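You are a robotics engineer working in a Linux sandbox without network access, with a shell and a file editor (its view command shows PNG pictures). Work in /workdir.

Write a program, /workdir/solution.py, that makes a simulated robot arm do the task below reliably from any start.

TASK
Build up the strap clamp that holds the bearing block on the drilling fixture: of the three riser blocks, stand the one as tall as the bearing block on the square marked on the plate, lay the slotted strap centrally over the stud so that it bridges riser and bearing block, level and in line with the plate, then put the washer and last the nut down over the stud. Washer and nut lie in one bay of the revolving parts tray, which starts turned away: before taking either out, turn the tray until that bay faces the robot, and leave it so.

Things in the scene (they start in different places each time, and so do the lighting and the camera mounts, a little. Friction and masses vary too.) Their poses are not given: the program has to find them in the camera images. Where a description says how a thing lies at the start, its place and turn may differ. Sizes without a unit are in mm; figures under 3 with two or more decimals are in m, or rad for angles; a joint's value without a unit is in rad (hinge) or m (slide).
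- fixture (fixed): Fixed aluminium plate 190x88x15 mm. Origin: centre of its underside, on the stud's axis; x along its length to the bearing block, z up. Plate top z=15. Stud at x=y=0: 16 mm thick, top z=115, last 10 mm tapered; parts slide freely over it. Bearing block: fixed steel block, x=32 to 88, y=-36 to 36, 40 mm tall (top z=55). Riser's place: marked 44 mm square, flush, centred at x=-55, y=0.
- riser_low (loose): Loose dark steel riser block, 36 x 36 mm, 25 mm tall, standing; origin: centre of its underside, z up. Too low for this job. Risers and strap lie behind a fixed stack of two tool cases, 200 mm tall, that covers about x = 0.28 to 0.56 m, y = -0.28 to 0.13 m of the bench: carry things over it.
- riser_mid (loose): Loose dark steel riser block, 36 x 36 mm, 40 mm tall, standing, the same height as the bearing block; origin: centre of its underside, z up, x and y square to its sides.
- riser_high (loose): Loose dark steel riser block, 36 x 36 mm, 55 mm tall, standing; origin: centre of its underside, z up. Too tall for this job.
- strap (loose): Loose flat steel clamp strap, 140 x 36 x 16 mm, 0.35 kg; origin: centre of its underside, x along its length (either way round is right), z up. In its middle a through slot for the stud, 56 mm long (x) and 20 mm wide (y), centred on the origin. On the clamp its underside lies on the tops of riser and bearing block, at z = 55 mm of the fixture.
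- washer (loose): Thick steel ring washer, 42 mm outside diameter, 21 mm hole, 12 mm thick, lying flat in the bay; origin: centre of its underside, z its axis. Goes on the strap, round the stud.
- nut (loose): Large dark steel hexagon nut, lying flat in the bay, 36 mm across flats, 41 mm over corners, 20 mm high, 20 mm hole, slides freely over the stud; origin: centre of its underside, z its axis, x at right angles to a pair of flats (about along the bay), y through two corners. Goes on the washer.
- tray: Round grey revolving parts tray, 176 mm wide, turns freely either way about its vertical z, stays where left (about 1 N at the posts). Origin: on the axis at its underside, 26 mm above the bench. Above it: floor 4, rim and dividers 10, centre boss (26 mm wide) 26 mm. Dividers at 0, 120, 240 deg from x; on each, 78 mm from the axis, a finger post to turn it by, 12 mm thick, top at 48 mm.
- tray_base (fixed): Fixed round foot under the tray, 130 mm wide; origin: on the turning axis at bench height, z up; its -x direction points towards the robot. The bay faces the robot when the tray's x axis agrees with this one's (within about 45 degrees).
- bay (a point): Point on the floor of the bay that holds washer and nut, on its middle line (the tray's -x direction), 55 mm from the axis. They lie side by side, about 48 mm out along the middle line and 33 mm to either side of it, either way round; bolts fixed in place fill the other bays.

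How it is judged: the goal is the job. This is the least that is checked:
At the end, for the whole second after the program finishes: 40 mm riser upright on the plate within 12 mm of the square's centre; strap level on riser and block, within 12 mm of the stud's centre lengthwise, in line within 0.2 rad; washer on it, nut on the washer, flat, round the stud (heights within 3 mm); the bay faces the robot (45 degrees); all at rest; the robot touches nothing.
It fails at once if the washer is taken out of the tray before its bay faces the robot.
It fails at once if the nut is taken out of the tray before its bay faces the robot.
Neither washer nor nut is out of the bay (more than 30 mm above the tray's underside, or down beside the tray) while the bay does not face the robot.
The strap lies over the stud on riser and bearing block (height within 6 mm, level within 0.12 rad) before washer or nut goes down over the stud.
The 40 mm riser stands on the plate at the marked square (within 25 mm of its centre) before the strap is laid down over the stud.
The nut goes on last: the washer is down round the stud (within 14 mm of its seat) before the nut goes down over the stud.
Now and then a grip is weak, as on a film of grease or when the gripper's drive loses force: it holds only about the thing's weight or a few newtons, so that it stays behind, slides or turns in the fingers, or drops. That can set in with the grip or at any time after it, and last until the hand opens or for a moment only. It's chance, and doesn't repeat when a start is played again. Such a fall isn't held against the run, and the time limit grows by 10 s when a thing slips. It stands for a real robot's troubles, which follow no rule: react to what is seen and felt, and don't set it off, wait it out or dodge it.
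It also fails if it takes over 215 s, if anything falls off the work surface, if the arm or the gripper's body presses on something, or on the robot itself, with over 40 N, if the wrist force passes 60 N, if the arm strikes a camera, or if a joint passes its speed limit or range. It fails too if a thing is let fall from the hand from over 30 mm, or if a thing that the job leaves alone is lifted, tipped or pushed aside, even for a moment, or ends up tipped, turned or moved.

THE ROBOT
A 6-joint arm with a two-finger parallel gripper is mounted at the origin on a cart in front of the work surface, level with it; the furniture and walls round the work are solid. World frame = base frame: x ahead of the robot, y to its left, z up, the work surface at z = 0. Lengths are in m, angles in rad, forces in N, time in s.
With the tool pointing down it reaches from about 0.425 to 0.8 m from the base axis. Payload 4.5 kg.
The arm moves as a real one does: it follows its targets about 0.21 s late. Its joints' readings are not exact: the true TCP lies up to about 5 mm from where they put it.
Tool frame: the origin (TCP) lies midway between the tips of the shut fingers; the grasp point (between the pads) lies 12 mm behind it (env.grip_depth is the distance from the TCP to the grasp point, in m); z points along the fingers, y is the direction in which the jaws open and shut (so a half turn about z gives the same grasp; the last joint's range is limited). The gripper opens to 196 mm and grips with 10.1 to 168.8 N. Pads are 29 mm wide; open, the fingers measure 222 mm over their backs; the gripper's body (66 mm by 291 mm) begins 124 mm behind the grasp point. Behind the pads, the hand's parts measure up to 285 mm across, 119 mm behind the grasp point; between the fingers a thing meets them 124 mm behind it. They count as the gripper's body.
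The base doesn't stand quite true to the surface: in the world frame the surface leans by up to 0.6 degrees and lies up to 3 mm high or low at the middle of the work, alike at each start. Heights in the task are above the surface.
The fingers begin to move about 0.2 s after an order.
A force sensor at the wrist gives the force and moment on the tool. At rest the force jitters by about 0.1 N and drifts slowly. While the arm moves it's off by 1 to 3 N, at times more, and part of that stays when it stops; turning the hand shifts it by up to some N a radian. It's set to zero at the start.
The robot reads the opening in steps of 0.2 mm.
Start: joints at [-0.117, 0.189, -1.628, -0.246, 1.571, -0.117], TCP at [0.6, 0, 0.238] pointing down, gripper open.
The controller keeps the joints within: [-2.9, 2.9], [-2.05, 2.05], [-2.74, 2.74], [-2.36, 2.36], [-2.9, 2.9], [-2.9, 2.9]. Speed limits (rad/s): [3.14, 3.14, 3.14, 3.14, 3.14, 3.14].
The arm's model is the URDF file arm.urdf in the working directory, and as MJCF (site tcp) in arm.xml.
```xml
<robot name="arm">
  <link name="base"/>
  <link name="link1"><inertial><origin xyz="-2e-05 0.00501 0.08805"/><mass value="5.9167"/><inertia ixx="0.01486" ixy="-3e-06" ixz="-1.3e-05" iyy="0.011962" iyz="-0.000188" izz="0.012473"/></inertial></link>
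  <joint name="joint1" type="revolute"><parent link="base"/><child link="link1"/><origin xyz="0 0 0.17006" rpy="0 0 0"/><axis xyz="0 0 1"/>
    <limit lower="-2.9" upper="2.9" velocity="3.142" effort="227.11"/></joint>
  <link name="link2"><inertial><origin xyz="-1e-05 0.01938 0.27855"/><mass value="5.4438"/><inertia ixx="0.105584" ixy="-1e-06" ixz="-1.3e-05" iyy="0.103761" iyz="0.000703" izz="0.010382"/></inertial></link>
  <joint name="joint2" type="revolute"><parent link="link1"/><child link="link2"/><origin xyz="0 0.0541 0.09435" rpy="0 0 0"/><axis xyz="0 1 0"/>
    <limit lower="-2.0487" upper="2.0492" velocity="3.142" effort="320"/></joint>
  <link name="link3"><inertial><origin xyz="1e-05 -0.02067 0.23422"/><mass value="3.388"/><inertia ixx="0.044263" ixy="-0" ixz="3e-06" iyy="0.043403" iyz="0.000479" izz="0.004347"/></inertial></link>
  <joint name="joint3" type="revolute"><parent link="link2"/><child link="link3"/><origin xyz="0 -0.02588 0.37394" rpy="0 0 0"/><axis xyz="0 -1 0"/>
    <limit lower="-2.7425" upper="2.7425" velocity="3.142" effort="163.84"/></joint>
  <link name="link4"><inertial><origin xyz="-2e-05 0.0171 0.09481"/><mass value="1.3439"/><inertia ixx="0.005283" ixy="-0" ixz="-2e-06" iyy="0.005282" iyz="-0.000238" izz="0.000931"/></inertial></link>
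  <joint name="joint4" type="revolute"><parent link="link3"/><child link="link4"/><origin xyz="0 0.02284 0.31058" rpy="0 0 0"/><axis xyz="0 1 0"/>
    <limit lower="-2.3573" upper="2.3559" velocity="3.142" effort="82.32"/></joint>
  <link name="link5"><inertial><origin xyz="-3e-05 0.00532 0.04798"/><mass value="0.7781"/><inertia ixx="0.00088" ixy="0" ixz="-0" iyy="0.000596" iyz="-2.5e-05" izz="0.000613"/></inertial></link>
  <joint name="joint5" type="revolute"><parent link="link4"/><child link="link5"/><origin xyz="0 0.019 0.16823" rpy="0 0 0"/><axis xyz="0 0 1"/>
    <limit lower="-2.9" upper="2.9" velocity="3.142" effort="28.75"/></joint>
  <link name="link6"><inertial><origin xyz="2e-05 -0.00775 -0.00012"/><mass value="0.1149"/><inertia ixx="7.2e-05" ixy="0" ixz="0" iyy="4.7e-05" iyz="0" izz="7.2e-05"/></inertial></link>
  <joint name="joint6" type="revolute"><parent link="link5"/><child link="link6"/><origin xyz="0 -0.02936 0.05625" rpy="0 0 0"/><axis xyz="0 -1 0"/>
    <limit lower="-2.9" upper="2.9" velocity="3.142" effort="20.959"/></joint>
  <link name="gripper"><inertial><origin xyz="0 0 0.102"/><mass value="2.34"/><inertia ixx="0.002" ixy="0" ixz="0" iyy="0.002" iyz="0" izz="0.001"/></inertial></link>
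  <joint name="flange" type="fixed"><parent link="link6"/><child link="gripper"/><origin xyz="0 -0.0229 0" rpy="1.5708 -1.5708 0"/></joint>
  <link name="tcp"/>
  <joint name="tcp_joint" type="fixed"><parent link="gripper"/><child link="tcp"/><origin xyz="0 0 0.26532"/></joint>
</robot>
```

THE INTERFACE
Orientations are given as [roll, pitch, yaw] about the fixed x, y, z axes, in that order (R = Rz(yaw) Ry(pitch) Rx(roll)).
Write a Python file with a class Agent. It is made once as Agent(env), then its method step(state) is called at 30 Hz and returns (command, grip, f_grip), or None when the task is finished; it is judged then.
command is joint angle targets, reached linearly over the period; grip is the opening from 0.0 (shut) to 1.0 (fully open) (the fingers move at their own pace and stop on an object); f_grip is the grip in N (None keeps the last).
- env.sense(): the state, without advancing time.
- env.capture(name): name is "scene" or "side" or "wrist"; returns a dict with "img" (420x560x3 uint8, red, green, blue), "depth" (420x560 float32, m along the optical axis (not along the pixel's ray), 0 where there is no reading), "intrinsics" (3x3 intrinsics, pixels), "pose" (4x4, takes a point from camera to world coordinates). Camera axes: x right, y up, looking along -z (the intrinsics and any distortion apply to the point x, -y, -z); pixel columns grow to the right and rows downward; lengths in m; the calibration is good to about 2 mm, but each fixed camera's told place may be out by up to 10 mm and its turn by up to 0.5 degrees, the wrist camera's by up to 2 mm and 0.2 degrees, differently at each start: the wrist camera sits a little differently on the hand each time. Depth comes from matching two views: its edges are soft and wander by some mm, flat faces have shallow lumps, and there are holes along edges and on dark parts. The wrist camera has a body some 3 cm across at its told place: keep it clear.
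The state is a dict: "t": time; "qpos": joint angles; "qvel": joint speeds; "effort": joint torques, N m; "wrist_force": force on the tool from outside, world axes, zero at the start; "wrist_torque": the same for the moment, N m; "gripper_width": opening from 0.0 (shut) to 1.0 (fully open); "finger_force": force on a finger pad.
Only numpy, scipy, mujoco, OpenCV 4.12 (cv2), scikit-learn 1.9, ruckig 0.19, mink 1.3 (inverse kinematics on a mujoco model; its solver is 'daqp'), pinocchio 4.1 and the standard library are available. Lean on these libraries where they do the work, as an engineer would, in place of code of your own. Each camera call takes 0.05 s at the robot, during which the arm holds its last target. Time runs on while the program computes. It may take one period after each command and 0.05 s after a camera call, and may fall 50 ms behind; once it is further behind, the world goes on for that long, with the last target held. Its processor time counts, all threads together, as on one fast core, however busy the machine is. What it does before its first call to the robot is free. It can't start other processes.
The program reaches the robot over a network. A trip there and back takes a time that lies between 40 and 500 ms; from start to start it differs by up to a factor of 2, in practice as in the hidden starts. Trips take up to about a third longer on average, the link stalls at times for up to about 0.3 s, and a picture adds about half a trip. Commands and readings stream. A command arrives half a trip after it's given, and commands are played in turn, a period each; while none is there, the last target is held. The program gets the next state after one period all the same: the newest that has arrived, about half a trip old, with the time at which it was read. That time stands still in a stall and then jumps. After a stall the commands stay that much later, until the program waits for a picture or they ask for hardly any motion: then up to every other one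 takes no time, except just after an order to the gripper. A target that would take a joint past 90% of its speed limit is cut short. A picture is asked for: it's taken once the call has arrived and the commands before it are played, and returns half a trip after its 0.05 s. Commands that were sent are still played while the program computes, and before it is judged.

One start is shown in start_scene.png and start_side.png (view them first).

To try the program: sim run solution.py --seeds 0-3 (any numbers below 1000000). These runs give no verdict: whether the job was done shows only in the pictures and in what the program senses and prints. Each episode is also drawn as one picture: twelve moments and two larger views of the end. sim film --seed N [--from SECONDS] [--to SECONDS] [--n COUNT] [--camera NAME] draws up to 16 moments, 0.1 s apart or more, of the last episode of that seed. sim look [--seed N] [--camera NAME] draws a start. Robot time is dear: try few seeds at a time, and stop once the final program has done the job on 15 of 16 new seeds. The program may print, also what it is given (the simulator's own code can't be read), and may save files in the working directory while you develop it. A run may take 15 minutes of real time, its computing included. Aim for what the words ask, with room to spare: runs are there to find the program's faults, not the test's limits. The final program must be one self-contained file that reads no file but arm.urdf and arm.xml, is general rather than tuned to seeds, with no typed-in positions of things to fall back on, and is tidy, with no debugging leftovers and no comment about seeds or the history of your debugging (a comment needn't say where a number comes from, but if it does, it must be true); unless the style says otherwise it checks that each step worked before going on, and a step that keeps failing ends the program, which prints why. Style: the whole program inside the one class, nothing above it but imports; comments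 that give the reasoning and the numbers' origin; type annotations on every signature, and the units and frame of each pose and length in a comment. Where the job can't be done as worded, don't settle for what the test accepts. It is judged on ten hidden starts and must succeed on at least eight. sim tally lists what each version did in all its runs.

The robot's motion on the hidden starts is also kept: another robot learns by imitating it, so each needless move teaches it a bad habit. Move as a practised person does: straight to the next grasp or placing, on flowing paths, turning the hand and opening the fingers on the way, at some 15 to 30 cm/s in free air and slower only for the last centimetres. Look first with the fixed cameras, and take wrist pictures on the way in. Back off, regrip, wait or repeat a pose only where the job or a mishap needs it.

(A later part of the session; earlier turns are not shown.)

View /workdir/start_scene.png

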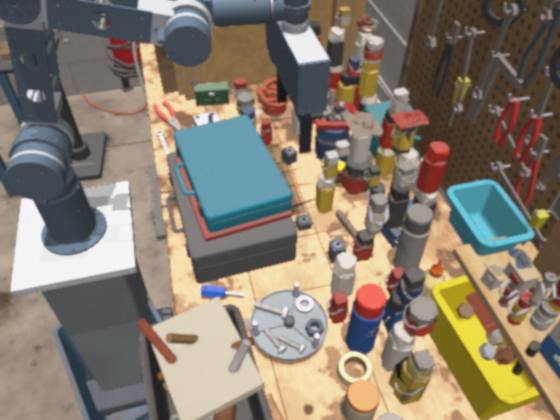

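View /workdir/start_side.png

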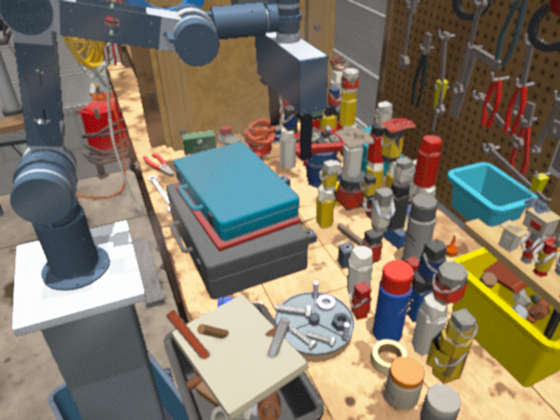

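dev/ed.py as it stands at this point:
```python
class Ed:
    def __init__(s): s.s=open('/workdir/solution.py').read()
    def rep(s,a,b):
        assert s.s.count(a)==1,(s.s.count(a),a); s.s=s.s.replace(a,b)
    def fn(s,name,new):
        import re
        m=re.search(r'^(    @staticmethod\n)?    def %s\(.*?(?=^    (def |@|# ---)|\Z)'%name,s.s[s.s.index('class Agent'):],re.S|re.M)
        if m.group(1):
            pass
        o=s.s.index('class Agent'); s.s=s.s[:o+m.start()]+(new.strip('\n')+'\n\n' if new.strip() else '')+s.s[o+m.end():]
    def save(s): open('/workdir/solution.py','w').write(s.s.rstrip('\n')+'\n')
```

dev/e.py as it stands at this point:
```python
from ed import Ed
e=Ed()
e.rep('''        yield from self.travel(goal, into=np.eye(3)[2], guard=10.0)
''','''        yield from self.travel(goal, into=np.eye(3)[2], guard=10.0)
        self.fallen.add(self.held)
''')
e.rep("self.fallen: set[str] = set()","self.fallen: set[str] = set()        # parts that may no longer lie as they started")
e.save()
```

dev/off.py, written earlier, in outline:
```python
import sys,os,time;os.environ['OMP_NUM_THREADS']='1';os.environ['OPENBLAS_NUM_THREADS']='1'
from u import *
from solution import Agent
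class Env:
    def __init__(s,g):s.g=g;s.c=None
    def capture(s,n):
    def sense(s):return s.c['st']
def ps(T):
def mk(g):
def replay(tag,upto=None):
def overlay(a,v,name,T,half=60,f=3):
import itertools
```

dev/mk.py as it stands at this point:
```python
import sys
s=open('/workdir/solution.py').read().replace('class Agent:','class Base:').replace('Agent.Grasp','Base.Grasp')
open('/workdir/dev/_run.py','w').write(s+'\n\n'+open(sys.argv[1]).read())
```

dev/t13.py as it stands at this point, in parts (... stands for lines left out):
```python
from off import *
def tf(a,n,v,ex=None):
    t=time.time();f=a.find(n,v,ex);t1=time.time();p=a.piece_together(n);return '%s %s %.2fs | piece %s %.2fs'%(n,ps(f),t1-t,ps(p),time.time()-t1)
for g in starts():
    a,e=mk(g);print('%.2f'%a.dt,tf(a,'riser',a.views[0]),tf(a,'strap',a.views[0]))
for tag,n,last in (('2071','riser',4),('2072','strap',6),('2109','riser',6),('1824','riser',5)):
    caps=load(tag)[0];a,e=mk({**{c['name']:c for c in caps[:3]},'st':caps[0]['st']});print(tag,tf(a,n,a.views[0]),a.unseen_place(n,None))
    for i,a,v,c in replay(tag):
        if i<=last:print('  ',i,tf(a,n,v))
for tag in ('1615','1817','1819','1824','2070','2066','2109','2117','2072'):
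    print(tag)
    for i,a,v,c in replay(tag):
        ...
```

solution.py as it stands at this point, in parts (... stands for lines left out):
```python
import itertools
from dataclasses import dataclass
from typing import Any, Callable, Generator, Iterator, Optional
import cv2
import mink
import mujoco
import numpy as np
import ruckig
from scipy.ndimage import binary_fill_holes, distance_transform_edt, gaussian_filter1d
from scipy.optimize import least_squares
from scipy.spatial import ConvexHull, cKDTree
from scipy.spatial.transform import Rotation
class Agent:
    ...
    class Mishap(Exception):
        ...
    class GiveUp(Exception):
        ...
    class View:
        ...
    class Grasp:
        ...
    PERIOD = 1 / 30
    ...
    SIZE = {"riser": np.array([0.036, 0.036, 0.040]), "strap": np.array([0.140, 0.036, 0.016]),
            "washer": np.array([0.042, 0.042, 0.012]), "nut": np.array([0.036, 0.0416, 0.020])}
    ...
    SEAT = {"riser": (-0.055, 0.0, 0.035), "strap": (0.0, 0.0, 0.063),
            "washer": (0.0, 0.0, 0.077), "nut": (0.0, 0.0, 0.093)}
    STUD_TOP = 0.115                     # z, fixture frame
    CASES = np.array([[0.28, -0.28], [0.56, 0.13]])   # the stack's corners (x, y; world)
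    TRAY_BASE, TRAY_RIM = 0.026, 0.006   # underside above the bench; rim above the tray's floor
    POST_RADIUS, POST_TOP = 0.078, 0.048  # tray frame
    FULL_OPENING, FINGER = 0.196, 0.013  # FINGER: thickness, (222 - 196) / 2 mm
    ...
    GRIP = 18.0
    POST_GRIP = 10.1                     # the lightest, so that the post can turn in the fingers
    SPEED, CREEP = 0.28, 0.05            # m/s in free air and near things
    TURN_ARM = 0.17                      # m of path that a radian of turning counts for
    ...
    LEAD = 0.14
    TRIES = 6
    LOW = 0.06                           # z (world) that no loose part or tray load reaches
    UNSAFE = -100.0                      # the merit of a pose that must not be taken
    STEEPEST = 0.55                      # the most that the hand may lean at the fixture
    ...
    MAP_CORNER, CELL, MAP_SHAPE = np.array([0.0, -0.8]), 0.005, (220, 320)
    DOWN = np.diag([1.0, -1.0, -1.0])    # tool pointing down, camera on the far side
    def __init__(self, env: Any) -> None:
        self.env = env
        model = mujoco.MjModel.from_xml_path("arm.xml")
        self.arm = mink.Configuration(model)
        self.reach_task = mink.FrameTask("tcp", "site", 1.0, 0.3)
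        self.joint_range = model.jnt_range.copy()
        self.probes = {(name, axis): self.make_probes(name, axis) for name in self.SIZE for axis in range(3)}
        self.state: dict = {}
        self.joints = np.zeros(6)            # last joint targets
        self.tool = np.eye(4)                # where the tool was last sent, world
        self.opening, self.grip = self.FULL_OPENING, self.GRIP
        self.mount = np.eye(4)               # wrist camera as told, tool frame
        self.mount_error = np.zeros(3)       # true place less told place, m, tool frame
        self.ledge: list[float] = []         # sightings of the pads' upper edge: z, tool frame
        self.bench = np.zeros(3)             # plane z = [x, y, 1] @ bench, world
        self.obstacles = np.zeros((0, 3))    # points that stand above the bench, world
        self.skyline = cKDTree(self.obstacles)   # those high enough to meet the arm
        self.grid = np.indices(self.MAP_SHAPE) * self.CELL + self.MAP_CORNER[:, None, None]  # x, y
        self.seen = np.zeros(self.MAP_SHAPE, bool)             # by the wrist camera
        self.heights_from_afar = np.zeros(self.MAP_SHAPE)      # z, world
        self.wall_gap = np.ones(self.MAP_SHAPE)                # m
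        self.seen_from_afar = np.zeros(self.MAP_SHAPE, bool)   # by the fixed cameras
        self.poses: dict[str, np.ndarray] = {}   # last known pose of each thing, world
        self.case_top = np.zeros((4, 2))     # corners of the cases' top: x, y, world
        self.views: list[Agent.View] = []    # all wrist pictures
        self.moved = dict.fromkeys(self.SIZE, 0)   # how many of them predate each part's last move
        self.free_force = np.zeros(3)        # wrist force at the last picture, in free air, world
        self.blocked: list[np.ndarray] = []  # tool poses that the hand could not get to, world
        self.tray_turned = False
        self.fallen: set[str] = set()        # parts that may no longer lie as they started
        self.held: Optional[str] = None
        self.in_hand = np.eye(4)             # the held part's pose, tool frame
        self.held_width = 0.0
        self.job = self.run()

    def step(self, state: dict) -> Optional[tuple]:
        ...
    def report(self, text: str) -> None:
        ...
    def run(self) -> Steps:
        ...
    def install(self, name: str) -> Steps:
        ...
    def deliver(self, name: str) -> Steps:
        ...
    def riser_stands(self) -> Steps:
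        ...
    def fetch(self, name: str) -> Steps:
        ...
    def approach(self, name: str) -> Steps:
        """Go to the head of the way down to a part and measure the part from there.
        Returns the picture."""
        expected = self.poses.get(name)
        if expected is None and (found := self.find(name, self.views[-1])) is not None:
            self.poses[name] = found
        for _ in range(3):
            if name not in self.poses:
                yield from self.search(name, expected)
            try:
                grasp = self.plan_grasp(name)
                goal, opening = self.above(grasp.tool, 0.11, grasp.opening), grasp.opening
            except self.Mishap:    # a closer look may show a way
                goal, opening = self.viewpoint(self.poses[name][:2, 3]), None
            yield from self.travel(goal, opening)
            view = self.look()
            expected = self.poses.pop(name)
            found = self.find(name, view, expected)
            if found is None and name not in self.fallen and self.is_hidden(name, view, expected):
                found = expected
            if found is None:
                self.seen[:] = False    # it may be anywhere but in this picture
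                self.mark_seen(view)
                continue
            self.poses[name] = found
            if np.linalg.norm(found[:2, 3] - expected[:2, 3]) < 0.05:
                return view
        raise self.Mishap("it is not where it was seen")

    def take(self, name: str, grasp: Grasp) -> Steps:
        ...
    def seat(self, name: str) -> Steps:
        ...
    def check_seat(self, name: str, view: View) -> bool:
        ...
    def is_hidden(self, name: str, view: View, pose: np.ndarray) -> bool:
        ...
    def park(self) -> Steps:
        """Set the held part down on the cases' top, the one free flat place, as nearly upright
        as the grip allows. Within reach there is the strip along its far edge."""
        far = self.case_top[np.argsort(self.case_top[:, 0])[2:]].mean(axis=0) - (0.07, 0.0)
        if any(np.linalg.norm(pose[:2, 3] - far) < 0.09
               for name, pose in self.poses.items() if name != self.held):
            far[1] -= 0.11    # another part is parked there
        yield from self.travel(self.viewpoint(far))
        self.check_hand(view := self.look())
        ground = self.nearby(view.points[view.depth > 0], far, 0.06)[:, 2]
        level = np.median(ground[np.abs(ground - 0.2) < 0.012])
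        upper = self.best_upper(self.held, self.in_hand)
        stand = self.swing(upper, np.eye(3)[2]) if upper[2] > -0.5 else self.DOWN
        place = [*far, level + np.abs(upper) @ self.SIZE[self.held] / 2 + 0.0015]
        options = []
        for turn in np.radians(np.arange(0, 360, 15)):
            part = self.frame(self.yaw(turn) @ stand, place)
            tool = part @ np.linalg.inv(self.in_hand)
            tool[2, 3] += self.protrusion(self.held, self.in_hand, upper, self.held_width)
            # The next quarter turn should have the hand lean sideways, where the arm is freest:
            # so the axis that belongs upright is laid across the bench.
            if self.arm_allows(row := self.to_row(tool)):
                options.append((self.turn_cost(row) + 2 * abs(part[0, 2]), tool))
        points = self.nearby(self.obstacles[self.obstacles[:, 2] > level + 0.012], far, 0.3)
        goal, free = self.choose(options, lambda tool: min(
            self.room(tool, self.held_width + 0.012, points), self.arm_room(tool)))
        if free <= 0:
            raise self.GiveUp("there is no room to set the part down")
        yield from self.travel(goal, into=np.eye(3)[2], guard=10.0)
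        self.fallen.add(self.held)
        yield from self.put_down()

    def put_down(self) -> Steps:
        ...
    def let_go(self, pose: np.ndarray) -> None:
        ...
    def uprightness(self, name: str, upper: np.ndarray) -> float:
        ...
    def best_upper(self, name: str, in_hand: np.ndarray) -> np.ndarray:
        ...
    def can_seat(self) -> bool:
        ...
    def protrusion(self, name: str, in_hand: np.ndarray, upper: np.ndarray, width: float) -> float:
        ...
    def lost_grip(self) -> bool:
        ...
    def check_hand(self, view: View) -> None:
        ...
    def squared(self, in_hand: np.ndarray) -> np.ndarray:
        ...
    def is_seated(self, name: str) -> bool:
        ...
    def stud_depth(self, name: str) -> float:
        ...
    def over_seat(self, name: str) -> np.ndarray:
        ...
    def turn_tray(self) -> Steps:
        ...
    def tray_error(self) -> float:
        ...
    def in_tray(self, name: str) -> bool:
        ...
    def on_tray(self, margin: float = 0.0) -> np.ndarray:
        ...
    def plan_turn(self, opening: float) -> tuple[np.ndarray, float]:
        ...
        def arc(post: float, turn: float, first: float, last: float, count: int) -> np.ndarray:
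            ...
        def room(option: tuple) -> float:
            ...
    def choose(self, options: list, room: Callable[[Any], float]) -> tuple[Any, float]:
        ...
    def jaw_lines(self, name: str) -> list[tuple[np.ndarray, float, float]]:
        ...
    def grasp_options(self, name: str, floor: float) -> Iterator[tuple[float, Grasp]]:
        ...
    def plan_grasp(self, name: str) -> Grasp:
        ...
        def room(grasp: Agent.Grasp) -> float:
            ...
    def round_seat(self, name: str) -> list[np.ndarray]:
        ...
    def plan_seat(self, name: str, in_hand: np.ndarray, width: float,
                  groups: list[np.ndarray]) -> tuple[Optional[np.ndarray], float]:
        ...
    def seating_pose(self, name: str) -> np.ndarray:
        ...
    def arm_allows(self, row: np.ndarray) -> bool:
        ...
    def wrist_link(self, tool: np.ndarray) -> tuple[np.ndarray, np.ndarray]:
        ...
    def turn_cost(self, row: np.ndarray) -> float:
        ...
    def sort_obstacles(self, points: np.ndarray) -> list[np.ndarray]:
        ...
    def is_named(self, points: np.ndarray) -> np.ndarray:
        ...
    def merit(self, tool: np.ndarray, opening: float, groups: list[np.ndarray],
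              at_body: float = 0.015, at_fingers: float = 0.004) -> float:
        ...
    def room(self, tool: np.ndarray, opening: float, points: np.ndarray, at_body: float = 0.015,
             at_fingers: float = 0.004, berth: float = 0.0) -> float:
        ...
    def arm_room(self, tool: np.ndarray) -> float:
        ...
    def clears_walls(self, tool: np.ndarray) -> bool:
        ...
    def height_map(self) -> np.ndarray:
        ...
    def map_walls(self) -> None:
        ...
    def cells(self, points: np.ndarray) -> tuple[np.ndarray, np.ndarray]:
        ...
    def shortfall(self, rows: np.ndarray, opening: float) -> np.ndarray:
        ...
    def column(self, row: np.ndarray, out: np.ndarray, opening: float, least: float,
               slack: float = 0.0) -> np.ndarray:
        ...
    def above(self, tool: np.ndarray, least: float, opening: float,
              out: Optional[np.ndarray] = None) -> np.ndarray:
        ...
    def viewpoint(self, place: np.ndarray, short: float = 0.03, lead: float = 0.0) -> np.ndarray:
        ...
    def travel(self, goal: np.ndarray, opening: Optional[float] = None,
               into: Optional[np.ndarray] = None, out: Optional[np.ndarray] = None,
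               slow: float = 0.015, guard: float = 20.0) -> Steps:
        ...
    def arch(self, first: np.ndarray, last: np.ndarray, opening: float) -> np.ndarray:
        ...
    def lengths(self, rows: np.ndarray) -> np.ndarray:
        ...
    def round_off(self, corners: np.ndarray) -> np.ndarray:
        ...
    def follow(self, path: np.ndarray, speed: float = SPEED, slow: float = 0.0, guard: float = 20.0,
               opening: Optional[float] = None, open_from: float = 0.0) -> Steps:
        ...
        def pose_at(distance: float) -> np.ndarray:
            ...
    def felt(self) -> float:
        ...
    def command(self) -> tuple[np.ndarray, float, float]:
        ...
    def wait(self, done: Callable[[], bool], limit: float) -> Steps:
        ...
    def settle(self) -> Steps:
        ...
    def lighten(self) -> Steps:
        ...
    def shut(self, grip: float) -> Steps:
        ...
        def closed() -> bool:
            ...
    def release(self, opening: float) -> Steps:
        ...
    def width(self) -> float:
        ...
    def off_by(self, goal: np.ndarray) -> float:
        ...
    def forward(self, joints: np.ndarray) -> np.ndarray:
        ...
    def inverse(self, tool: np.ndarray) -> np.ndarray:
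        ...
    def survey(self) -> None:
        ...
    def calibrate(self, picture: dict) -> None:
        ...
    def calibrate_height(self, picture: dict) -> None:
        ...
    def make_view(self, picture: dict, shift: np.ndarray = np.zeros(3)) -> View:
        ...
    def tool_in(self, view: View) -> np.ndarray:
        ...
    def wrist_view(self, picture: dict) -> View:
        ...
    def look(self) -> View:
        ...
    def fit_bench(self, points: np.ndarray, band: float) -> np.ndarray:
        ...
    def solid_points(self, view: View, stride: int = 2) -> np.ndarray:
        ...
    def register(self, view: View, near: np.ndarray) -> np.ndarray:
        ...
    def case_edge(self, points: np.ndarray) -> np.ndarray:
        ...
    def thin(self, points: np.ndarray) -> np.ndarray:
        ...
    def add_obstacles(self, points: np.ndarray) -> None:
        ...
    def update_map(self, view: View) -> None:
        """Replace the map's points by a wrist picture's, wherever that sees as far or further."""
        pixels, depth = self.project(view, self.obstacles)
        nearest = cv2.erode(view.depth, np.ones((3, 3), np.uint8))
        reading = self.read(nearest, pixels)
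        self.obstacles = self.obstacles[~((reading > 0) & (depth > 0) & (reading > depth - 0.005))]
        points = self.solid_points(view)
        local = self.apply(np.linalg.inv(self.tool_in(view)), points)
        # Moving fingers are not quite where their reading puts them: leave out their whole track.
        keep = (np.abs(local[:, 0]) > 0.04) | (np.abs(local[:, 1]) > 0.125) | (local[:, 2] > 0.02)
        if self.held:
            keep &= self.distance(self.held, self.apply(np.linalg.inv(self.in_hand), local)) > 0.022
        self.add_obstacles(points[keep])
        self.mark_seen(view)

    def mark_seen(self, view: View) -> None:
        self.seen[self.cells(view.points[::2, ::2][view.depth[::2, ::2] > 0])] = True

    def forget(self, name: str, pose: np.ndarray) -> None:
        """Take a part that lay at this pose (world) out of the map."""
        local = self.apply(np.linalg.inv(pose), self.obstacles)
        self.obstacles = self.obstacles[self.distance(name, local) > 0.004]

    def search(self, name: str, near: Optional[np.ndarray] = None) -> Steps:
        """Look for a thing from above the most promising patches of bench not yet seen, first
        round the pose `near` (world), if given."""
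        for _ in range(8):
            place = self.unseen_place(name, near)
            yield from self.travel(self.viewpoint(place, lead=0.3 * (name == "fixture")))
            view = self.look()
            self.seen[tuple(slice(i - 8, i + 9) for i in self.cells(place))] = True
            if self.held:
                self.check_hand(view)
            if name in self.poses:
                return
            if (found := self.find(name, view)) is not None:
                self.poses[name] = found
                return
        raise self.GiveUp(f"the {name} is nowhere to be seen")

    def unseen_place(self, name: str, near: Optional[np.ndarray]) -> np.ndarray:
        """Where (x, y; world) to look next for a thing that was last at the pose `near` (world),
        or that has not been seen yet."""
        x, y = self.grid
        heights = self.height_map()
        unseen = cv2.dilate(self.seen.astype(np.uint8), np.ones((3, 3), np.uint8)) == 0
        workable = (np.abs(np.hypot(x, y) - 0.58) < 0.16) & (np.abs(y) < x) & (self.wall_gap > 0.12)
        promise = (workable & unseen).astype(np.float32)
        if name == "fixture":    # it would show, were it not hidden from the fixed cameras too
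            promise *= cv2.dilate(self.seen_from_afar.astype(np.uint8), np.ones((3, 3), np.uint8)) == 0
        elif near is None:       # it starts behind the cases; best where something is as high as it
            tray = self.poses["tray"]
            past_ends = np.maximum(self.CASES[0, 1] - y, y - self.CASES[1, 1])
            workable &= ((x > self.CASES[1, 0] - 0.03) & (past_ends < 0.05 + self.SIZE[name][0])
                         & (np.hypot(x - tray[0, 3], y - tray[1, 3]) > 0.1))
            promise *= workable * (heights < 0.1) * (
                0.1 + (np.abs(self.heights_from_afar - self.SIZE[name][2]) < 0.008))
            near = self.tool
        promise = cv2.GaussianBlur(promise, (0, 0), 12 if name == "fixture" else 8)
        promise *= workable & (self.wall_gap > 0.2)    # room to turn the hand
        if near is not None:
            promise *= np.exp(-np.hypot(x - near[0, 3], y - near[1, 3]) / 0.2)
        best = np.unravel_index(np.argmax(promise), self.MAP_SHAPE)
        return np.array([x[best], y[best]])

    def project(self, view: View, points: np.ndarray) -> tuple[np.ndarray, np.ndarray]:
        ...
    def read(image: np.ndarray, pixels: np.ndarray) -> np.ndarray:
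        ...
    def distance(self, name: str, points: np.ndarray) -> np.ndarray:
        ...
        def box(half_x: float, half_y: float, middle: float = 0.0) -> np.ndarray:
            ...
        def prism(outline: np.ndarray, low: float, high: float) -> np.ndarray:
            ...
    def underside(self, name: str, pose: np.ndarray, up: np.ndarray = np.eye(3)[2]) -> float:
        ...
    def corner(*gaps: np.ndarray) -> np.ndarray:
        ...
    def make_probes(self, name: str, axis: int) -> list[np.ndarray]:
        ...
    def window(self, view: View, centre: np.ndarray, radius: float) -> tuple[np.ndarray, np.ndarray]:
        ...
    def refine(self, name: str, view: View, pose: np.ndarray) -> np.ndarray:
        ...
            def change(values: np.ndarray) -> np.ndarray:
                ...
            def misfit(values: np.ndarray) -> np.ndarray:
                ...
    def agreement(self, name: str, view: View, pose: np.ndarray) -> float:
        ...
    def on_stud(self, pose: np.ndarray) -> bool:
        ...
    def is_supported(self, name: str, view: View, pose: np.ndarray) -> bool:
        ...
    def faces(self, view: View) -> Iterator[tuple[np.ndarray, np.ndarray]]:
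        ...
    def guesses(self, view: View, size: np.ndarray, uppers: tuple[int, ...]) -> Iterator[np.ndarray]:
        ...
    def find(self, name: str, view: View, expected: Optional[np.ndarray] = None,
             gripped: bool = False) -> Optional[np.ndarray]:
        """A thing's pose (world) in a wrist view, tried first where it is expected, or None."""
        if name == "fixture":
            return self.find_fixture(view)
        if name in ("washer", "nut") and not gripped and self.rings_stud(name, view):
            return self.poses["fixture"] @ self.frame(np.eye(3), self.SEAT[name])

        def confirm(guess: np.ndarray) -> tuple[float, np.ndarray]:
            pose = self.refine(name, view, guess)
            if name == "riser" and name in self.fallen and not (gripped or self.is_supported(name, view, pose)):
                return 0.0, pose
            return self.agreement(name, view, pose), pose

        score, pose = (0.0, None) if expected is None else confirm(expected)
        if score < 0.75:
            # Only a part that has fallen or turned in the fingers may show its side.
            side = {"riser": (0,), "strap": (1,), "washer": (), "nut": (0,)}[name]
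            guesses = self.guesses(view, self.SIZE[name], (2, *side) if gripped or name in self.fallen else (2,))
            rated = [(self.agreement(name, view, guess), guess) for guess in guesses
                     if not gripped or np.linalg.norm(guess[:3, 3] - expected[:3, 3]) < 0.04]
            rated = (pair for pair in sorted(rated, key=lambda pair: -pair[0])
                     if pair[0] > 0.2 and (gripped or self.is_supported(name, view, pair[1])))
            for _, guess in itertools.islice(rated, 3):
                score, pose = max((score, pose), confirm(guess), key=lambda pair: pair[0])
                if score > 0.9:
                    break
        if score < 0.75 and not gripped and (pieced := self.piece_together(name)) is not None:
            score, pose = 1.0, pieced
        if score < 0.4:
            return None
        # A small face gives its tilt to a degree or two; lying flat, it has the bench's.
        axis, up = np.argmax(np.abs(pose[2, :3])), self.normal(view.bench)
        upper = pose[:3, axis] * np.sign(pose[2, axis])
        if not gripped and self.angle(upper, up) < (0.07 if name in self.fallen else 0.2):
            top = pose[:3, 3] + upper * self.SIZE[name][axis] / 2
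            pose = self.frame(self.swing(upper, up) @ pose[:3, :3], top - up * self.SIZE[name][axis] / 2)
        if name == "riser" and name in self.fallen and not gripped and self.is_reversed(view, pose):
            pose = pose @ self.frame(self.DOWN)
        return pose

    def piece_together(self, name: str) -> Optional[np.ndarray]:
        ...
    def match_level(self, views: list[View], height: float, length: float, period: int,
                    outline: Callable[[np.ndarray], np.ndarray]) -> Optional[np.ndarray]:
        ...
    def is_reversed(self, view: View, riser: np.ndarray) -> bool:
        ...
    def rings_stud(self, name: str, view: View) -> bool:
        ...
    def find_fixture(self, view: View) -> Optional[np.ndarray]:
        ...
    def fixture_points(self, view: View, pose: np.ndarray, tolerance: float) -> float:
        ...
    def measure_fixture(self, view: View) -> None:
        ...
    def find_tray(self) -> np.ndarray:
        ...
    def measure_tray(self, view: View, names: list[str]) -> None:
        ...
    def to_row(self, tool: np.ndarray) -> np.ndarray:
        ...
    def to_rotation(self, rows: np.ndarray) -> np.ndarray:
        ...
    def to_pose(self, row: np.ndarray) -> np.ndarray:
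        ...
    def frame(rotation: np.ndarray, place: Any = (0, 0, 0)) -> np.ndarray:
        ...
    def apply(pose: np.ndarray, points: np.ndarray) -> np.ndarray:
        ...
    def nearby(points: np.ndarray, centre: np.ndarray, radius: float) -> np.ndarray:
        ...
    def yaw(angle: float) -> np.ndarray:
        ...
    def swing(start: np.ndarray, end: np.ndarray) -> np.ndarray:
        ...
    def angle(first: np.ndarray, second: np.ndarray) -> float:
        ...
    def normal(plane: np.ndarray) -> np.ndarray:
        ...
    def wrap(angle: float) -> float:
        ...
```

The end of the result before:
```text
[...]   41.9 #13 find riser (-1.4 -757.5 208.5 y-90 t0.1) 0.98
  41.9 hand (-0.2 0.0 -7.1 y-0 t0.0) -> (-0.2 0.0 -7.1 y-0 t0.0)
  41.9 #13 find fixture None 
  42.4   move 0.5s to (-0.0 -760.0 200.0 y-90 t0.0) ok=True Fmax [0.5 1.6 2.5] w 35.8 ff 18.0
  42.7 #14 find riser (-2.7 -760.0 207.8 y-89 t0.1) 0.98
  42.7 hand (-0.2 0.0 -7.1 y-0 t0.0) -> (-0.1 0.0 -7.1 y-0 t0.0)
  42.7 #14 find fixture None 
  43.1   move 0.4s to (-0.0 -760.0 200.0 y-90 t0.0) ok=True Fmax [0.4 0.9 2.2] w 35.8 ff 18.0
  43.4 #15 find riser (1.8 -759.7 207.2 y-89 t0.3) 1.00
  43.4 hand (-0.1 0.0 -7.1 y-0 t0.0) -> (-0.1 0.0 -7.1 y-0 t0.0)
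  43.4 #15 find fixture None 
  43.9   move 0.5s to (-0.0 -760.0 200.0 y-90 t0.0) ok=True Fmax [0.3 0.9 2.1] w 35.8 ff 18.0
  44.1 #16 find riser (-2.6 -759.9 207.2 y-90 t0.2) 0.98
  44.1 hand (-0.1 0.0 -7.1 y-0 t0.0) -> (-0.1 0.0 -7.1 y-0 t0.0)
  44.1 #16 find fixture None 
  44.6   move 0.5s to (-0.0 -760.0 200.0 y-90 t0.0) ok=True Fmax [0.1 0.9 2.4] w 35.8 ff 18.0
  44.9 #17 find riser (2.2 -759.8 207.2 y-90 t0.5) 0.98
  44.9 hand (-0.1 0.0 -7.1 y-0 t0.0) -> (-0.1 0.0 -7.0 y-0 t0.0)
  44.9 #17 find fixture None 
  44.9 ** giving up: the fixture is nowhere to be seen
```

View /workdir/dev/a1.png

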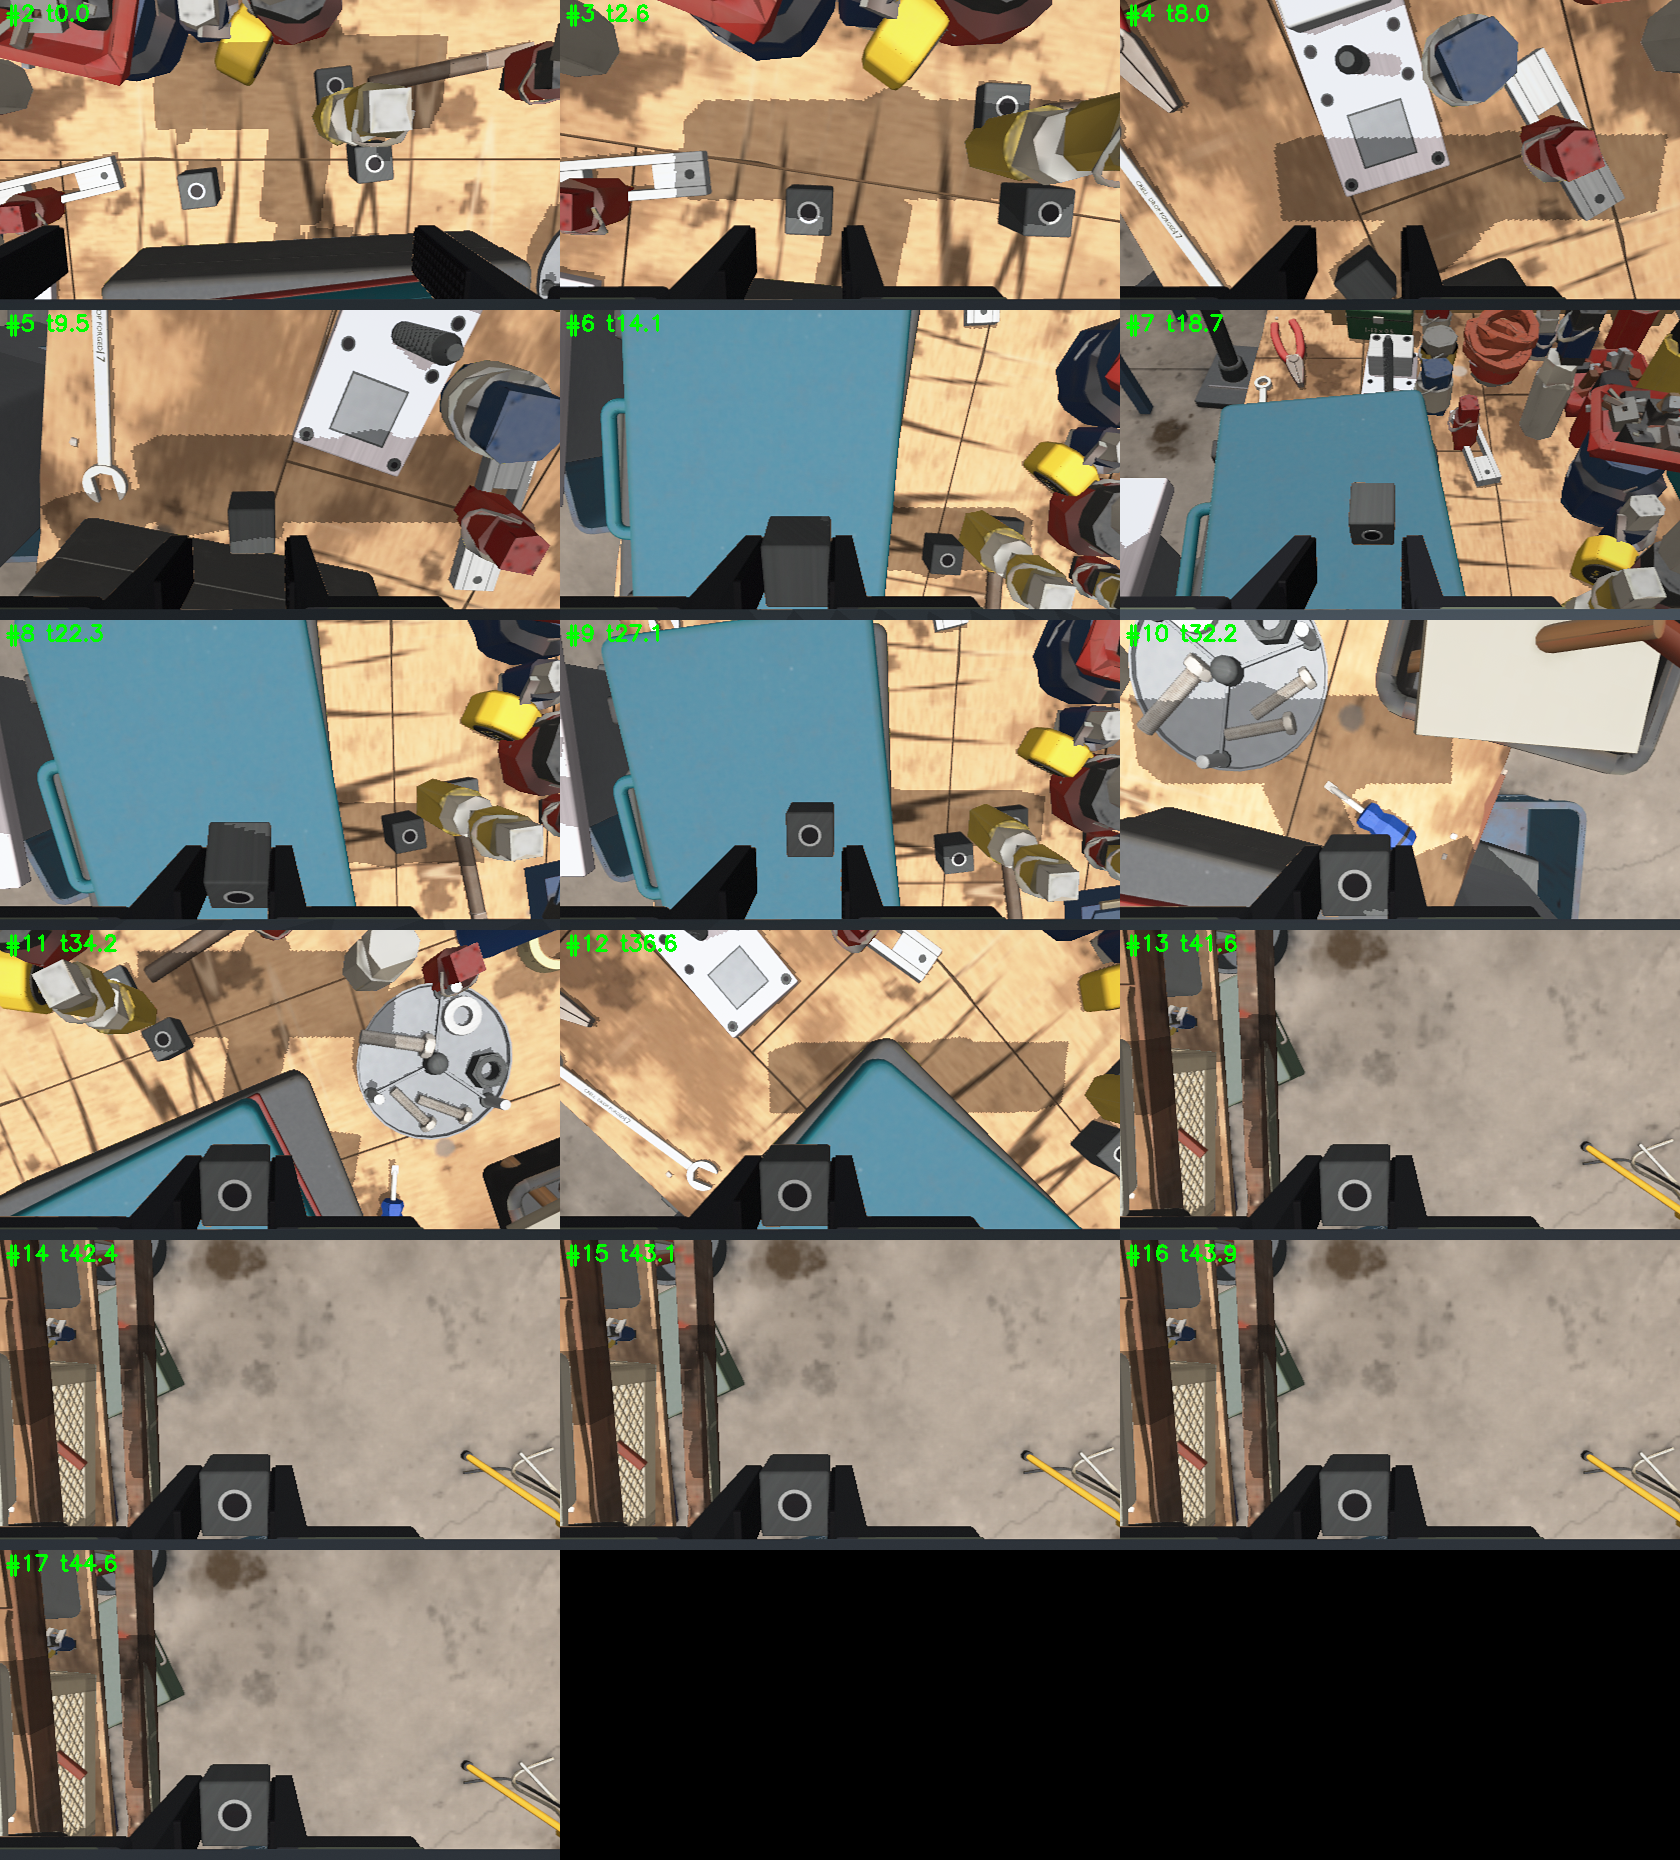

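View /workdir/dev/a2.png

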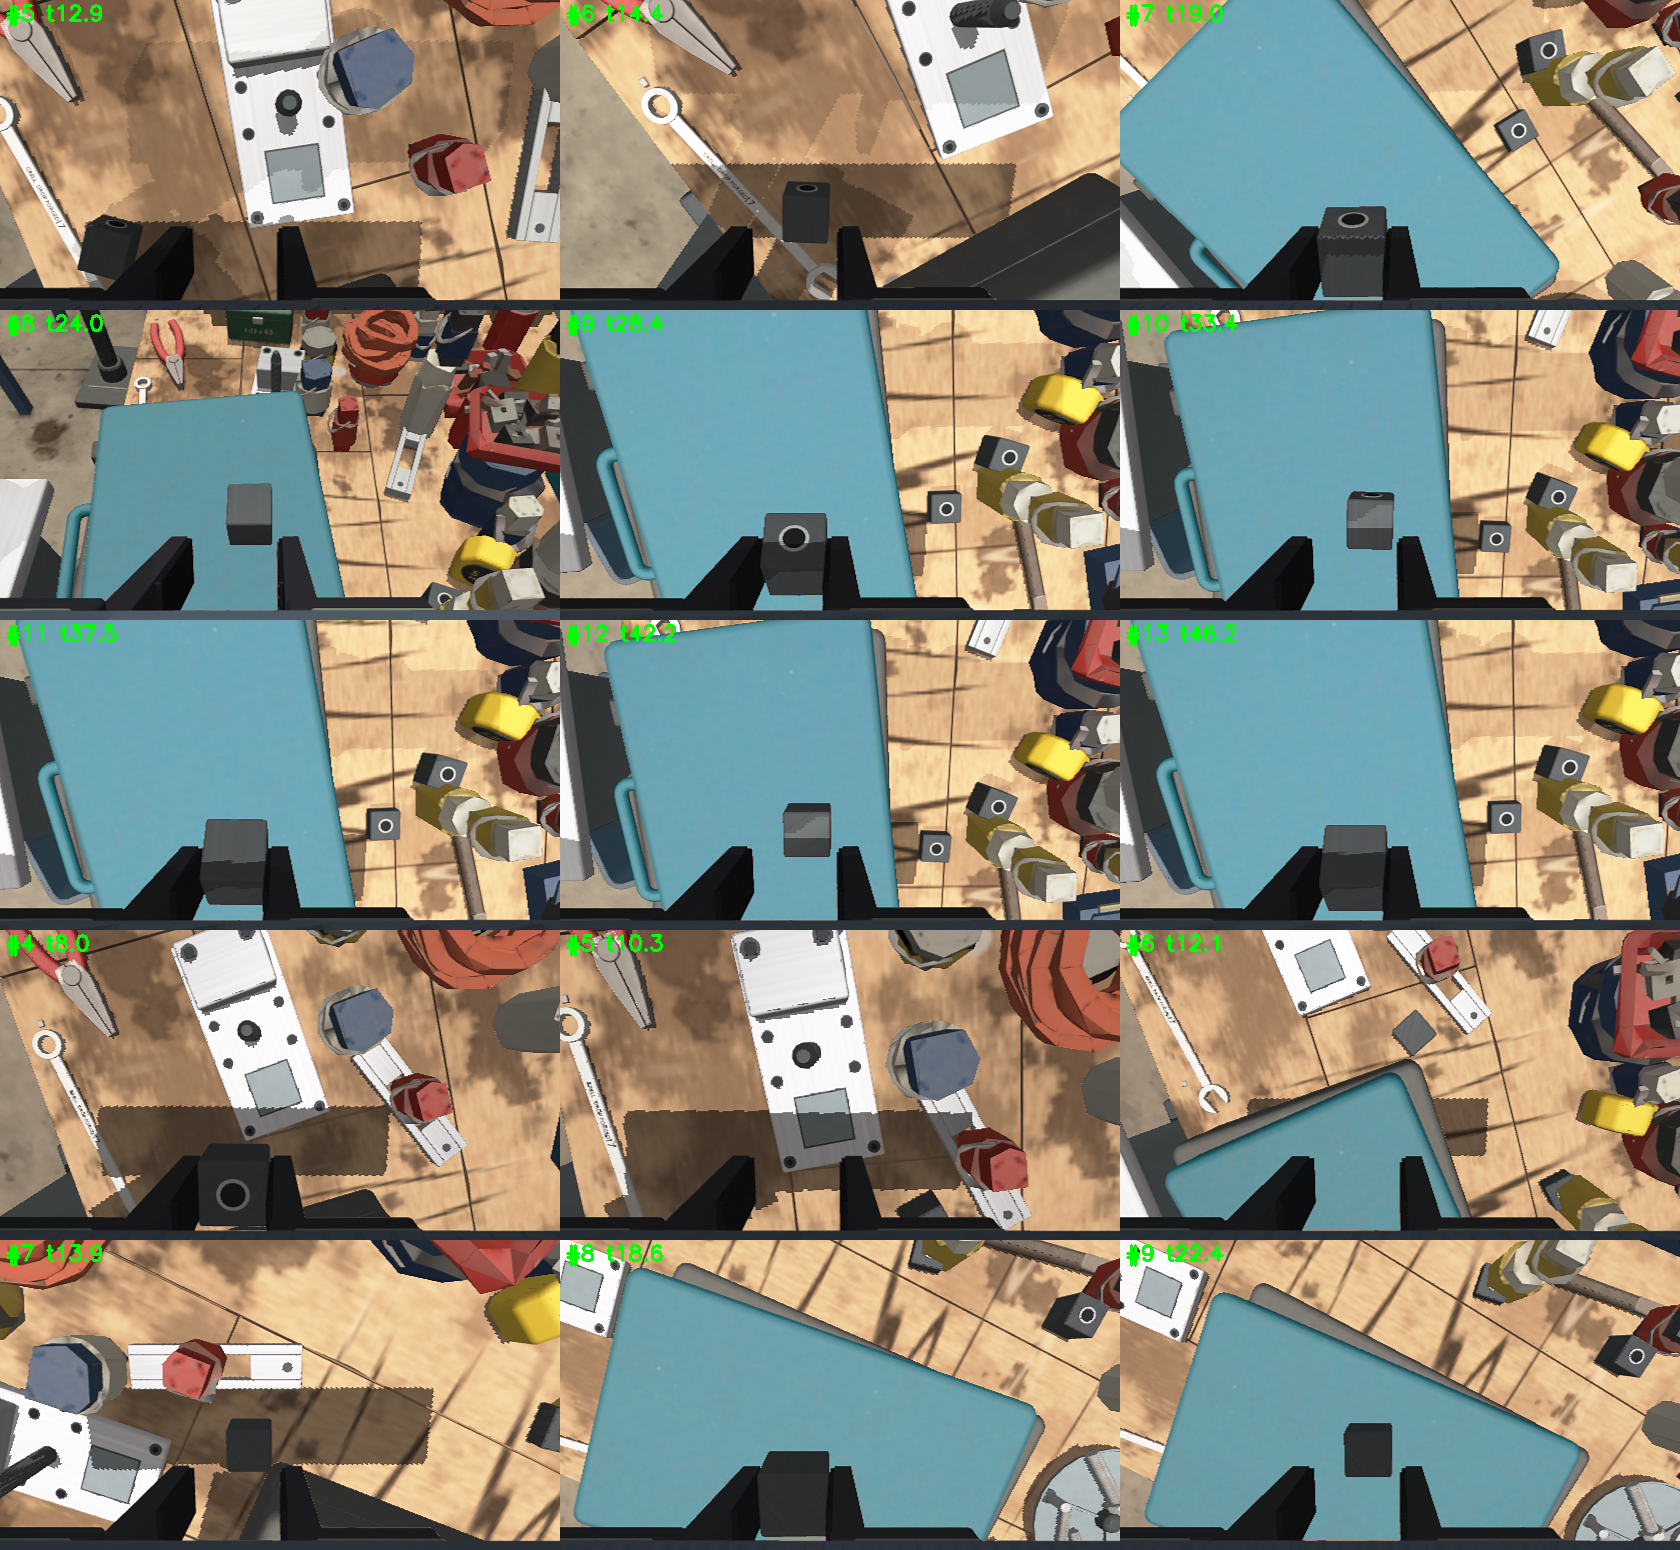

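```bash
cd /workdir/dev; cat > e.py <<'E'
from ed import Ed
e=Ed()
e.rep('''                self.seen[:] = False    # it may be anywhere but in this picture
                self.mark_seen(view)
''','''                self.moved[name] = len(self.views) - 1    # it may be anywhere but in this picture
''')
e.rep('''        self.seen = np.zeros(self.MAP_SHAPE, bool)             # by the wrist camera
''','')
e.rep('''        self.mark_seen(view)

    def mark_seen(self, view: View) -> None:
        self.seen[self.cells(view.points[::2, ::2][view.depth[::2, ::2] > 0])] = True
''','''
    def covered(self, views: list[View]) -> np.ndarray:
        """The map cells that these views show."""
        seen = np.zeros(self.MAP_SHAPE, bool)
        for view in views:
            seen[self.cells(view.points[::2, ::2][view.depth[::2, ::2] > 0])] = True
        return seen
''')
e.fn('search','''
    def search(self, name: str, near: Optional[np.ndarray] = None) -> Steps:
        """Look for a thing from above the most promising patches of bench not yet seen, first
        round the pose `near` (world), if given."""
        # Later pictures may have cut the fixture in half, so they do not rule a place out.
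        seen = self.covered(self.views[:1] if name == "fixture" else self.views[self.moved[name]:])
        for _ in range(8):
            if (place := self.unseen_place(name, seen, near)) is None:
                break
            yield from self.travel(self.viewpoint(place, lead=0.3 * (name == "fixture")))
            seen |= self.covered([view := self.look()])
            seen[tuple(slice(i - 8, i + 9) for i in self.cells(place))] = True
            if self.held:
                self.check_hand(view)
            if name not in self.poses and (found := self.find(name, view)) is not None:
                self.poses[name] = found
            if name in self.poses:
                return
        raise self.GiveUp(f"the {name} is nowhere to be seen")
''')
e.rep('''    def unseen_place(self, name: str, near: Optional[np.ndarray]) -> np.ndarray:
        """Where (x, y; world) to look next for a thing that was last at the pose `near` (world),
        or that has not been seen yet."""''','''    def unseen_place(self, name: str, seen: np.ndarray,
                     near: Optional[np.ndarray]) -> Optional[np.ndarray]:
        """Where (x, y; world) outside the `seen` cells to look next for a thing that was last at
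        the pose `near` (world), or that has not been seen yet. None if no place is left."""''')
e.rep("cv2.dilate(self.seen.astype(","cv2.dilate(seen.astype(")
e.rep('''        return np.array([x[best], y[best]])

    def project''','''        return np.array([x[best], y[best]]) if promise[best] > 0 else None

    def project''')
e.rep('''            # The next quarter turn should have the hand lean sideways, where the arm is freest:
            # so the axis that belongs upright is laid across the bench.
            if self.arm_allows(row := self.to_row(tool)):
                options.append((self.turn_cost(row) + 2 * abs(part[0, 2]), tool))
''','''            # The arm can lean the hand by 45 degrees only sideways, so the line about which
            # the part needs its next quarter turn must point at the robot.
            askew = np.arccos(np.abs(part[0, :2]).max()) if self.uprightness(self.held, upper) < 1 else 0
            if self.arm_allows(row := self.to_row(tool)):
                options.append((self.turn_cost(row) + 2 * askew, tool))
''')
e.rep('''        if score < 0.4:
            return None
''','''        if score < 0.4:
            return None
        if gripped and name == "riser":
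            # So nearly a cube, it may have been fitted on the wrong face: name its axes as before.
            naming = min(Rotation.create_group("O").as_matrix(),
                         key=lambda turn: np.abs(pose[:3, :3] @ turn - expected[:3, :3]).sum())
            if naming.trace() < 2.9:
                pose = self.refine(name, view, pose @ self.frame(naming))
''')
e.rep("name in self.fallen and not gripped and self.is_reversed(view, pose)","name in self.fallen and self.is_reversed(view, pose)")
e.save()
E
python e.py; sed -i 's/a.unseen_place(n,None)/a.unseen_place(n,a.covered(a.views),None)/' t13.py; cat > t23.py <<'E'
from off import *
for g in starts():
    a,e=mk(g);print(a.unseen_place('fixture',a.covered(a.views),None),end='')
for i,a,v,c in replay('3314'):
    if a.held and i>6:
        b=a.in_hand.copy();a.check_hand(v);print(i,b[:3,2].round(2),a.in_hand[:3,2].round(2),b[:3,3],a.in_hand[:3,3])
    if i>16:break
E
python t23.py; cd ..; python dev/mk.py dev/drop.py; sim run dev/_run.py --seeds 43-46
```

```text
[0.43  0.255][0.435 0.26 ][0.43 0.27][0.435 0.265][0.43 0.27][0.435 0.25 ][0.43 0.26][0.43 0.26][0.435 0.26 ][0.425 0.265]7 [-0.97 -0.    0.26] [ 0.97  0.   -0.25] [ 0.      0.     -0.0013] [ 0.0001 -0.     -0.0016]
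9 [ 0.71  0.   -0.71] [ 0.7   0.   -0.71] [-0.      0.      0.0073] [ 0.     -0.      0.0095]
11 [-0.71 -0.   -0.71] [0.71 0.   0.7 ] [0.     0.     0.0074] [ 0.0021 -0.      0.0076]
13 [ 0.71 -0.    0.71] [ 0.71 -0.    0.71] [ 0.     -0.      0.0047] [-0.0004 -0.      0.0049]
15 [-0.71 -0.   -0.71] [0.65 0.   0.76] [ 0.     -0.      0.0074] [-0.0007 -0.      0.0104]
17 [-0.71 -0.    0.71] [-0.71 -0.    0.71] [0.     0.     0.0046] [ 0.0021 -0.      0.005 ]
seed 43: ran (124.28 s, 4.83 s of it while the program computed)
  peaks (forces smoothed over 0.04 s; joint_speed as a share of its limit): {'wrist_N': 29.97, 'joint_speed': 0.51}
  printed:
    r_223956_3462
       2.4 s  no grasp of the riser keeps well clear of the clutter: going in slowly
       9.0 s  TEST drop riser at (427.4 226.0 200.0 y75 t0.0)
      10.1 s  riser: it slipped from the fingers
      17.1 s  riser cannot be seated as it is held: setting it down to regrip
      25.9 s  riser cannot be seated as it is held: setting it down to regrip
      34.7 s  riser cannot be seated as it is held: setting it down to regrip
      48.3 s  riser is in place
      54.6 s  TEST drop strap at (495.1 266.5 153.3 y5 t0.9)
      55.5 s  strap: it slipped from the fingers
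      63.5 s  the falling strap has moved the riser
      70.2 s  riser is in place
      80.3 s  strap is in place
      88.1 s  tray turned by -116 degrees
      94.9 s  TEST drop washer at (439.3 11.8 232.2 y-70 t0.5)
      95.8 s  washer: it slipped from the fingers
     104.5 s  washer is in place
     112.3 s  TEST drop nut at (439.2 92.4 234.5 y-117 t10.0)
     113.2 s  nut: it slipped from the fingers
     122.6 s  nut is in place
     122.6 s  the clamp is built
    {'riser': '(-53.2 7.2 34.8 y-100 t0.4)', 'strap': '(0.4 0.9 62.9 y-0 t0.4)', 'washer': '(-0.7 0.3 77.0 y0 t0.2)', 'nut': '(0.0 0.0 93.0 y0 t0.0)'}
seed 44: ran (108.94 s, 4.17 s of it while the program computed)
  peaks (forces smoothed over 0.04 s; joint_speed as a share of its limit): {'wrist_N': 30.19, 'joint_speed': 0.53}
  printed:
    r_223956_3464
       5.5 s  TEST drop riser at (585.6 -107.8 214.7 y8 t0.4)
       6.5 s  riser: it slipped from the fingers
      10.1 s  no grasp of the riser keeps well clear of the clutter: going in slowly
      13.2 s  riser cannot be seated as it is held: setting it down to regrip
      23.2 s  riser cannot be seated as it is held: setting it down to regrip
      39.1 s  riser is in place
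      41.7 s  no grasp of the strap keeps well clear of the clutter: going in slowly
      47.4 s  TEST drop strap at (611.1 162.1 177.9 y71 t0.4)
      48.2 s  strap: it slipped from the fingers
      60.6 s  strap is in place
      68.9 s  tray turned by 174 degrees
      73.9 s  TEST drop washer at (432.0 -312.7 199.9 y47 t0.5)
      74.8 s  washer: it slipped from the fingers
      87.2 s  washer is in place
      95.5 s  TEST drop nut at (478.8 188.2 222.5 y82 t0.2)
      96.2 s  nut: it slipped from the fingers
     107.4 s  nut is in place
     107.4 s  the clamp is built
    {'riser': '(-51.3 -0.3 34.0 y-179 t0.6)', 'strap': '(2.1 -0.3 63.6 y0 t0.6)', 'washer': '(-0.0 -0.6 76.9 y0 t0.3)', 'nut': '(0.0 0.0 93.0 y0 t0.0)'}
seed 45: ran (92.7 s, 3.47 s of it while the program computed)
  peaks (forces smoothed over 0.04 s; joint_speed as a share of its limit): {'wrist_N': 27.84, 'joint_speed': 0.59}
  printed:
    r_223957_3466
       7.3 s  TEST drop riser at (435.7 234.9 200.2 y91 t0.0)
       8.1 s  riser: it slipped from the fingers
      11.5 s  no grasp of the riser keeps well clear of the clutter: going in slowly
      15.9 s  riser cannot be seated as it is held: setting it down to regrip
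      26.2 s  riser cannot be seated as it is held: setting it down to regrip
      39.7 s  riser is in place
      41.2 s  no grasp of the strap keeps well clear of the clutter: going in slowly
      45.6 s  TEST drop strap at (452.6 293.1 157.5 y-85 t4.8)
      46.3 s  strap: it slipped from the fingers
      52.3 s  strap is in place
      59.6 s  tray turned by -110 degrees
      64.3 s  TEST drop washer at (462.1 -146.5 228.9 y-85 t0.2)
      65.2 s  washer: it slipped from the fingers
      74.7 s  washer is in place
      82.2 s  TEST drop nut at (448.6 61.9 230.4 y65 t0.3)
      83.1 s  nut: it slipped from the fingers
      91.1 s  nut is in place
      91.1 s  the clamp is built
    {'riser': '(-55.1 -1.2 34.6 y0 t0.2)', 'strap': '(0.6 -3.5 62.6 y-3 t0.2)', 'washer': '(0.1 -0.4 77.0 y0 t0.1)', 'nut': '(-0.0 0.0 93.0 y-0 t0.0)'}
seed 46: ran (85.33 s, 2.55 s of it while the program computed)
  peaks (forces smoothed over 0.04 s; joint_speed as a share of its limit): {'wrist_N': 29.6, 'joint_speed': 0.68}
  printed:
    r_223956_3470
       7.4 s  TEST drop riser at (432.7 238.5 207.6 y78 t1.5)
       8.2 s  riser: it slipped from the fingers
      12.8 s  riser cannot be seated as it is held: setting it down to regrip
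      23.1 s  riser cannot be seated as it is held: setting it down to regrip
      36.4 s  riser is in place
      41.8 s  TEST drop strap at (534.5 295.0 154.6 y-0 t4.9)
      42.4 s  strap: it slipped from the fingers
      44.2 s  strap is in place
      52.4 s  tray turned by -105 degrees
      57.2 s  TEST drop washer at (481.3 -187.2 228.5 y-103 t0.4)
      58.0 s  washer: it slipped from the fingers
      67.0 s  washer is in place
      74.5 s  TEST drop nut at (481.8 -50.1 228.2 y-63 t0.3)
      75.4 s  nut: it slipped from the fingers
      83.8 s  nut is in place
      83.8 s  the clamp is built
    {'riser': '(-54.9 -0.4 35.0 y-179 t0.3)', 'strap': '(1.2 1.5 62.6 y1 t0.5)', 'washer': '(0.2 -0.1 77.0 y0 t0.3)', 'nut': '(0.0 0.0 93.0 y-0 t0.0)'}
seed 43 drawn, picture: /workdir/pics/film_58_43.png
seed 44 drawn, picture: /workdir/pics/film_58_44.png
seed 45 drawn, picture: /workdir/pics/film_58_45.png
seed 46 drawn, picture: /workdir/pics/film_58_46.png
4 run
```

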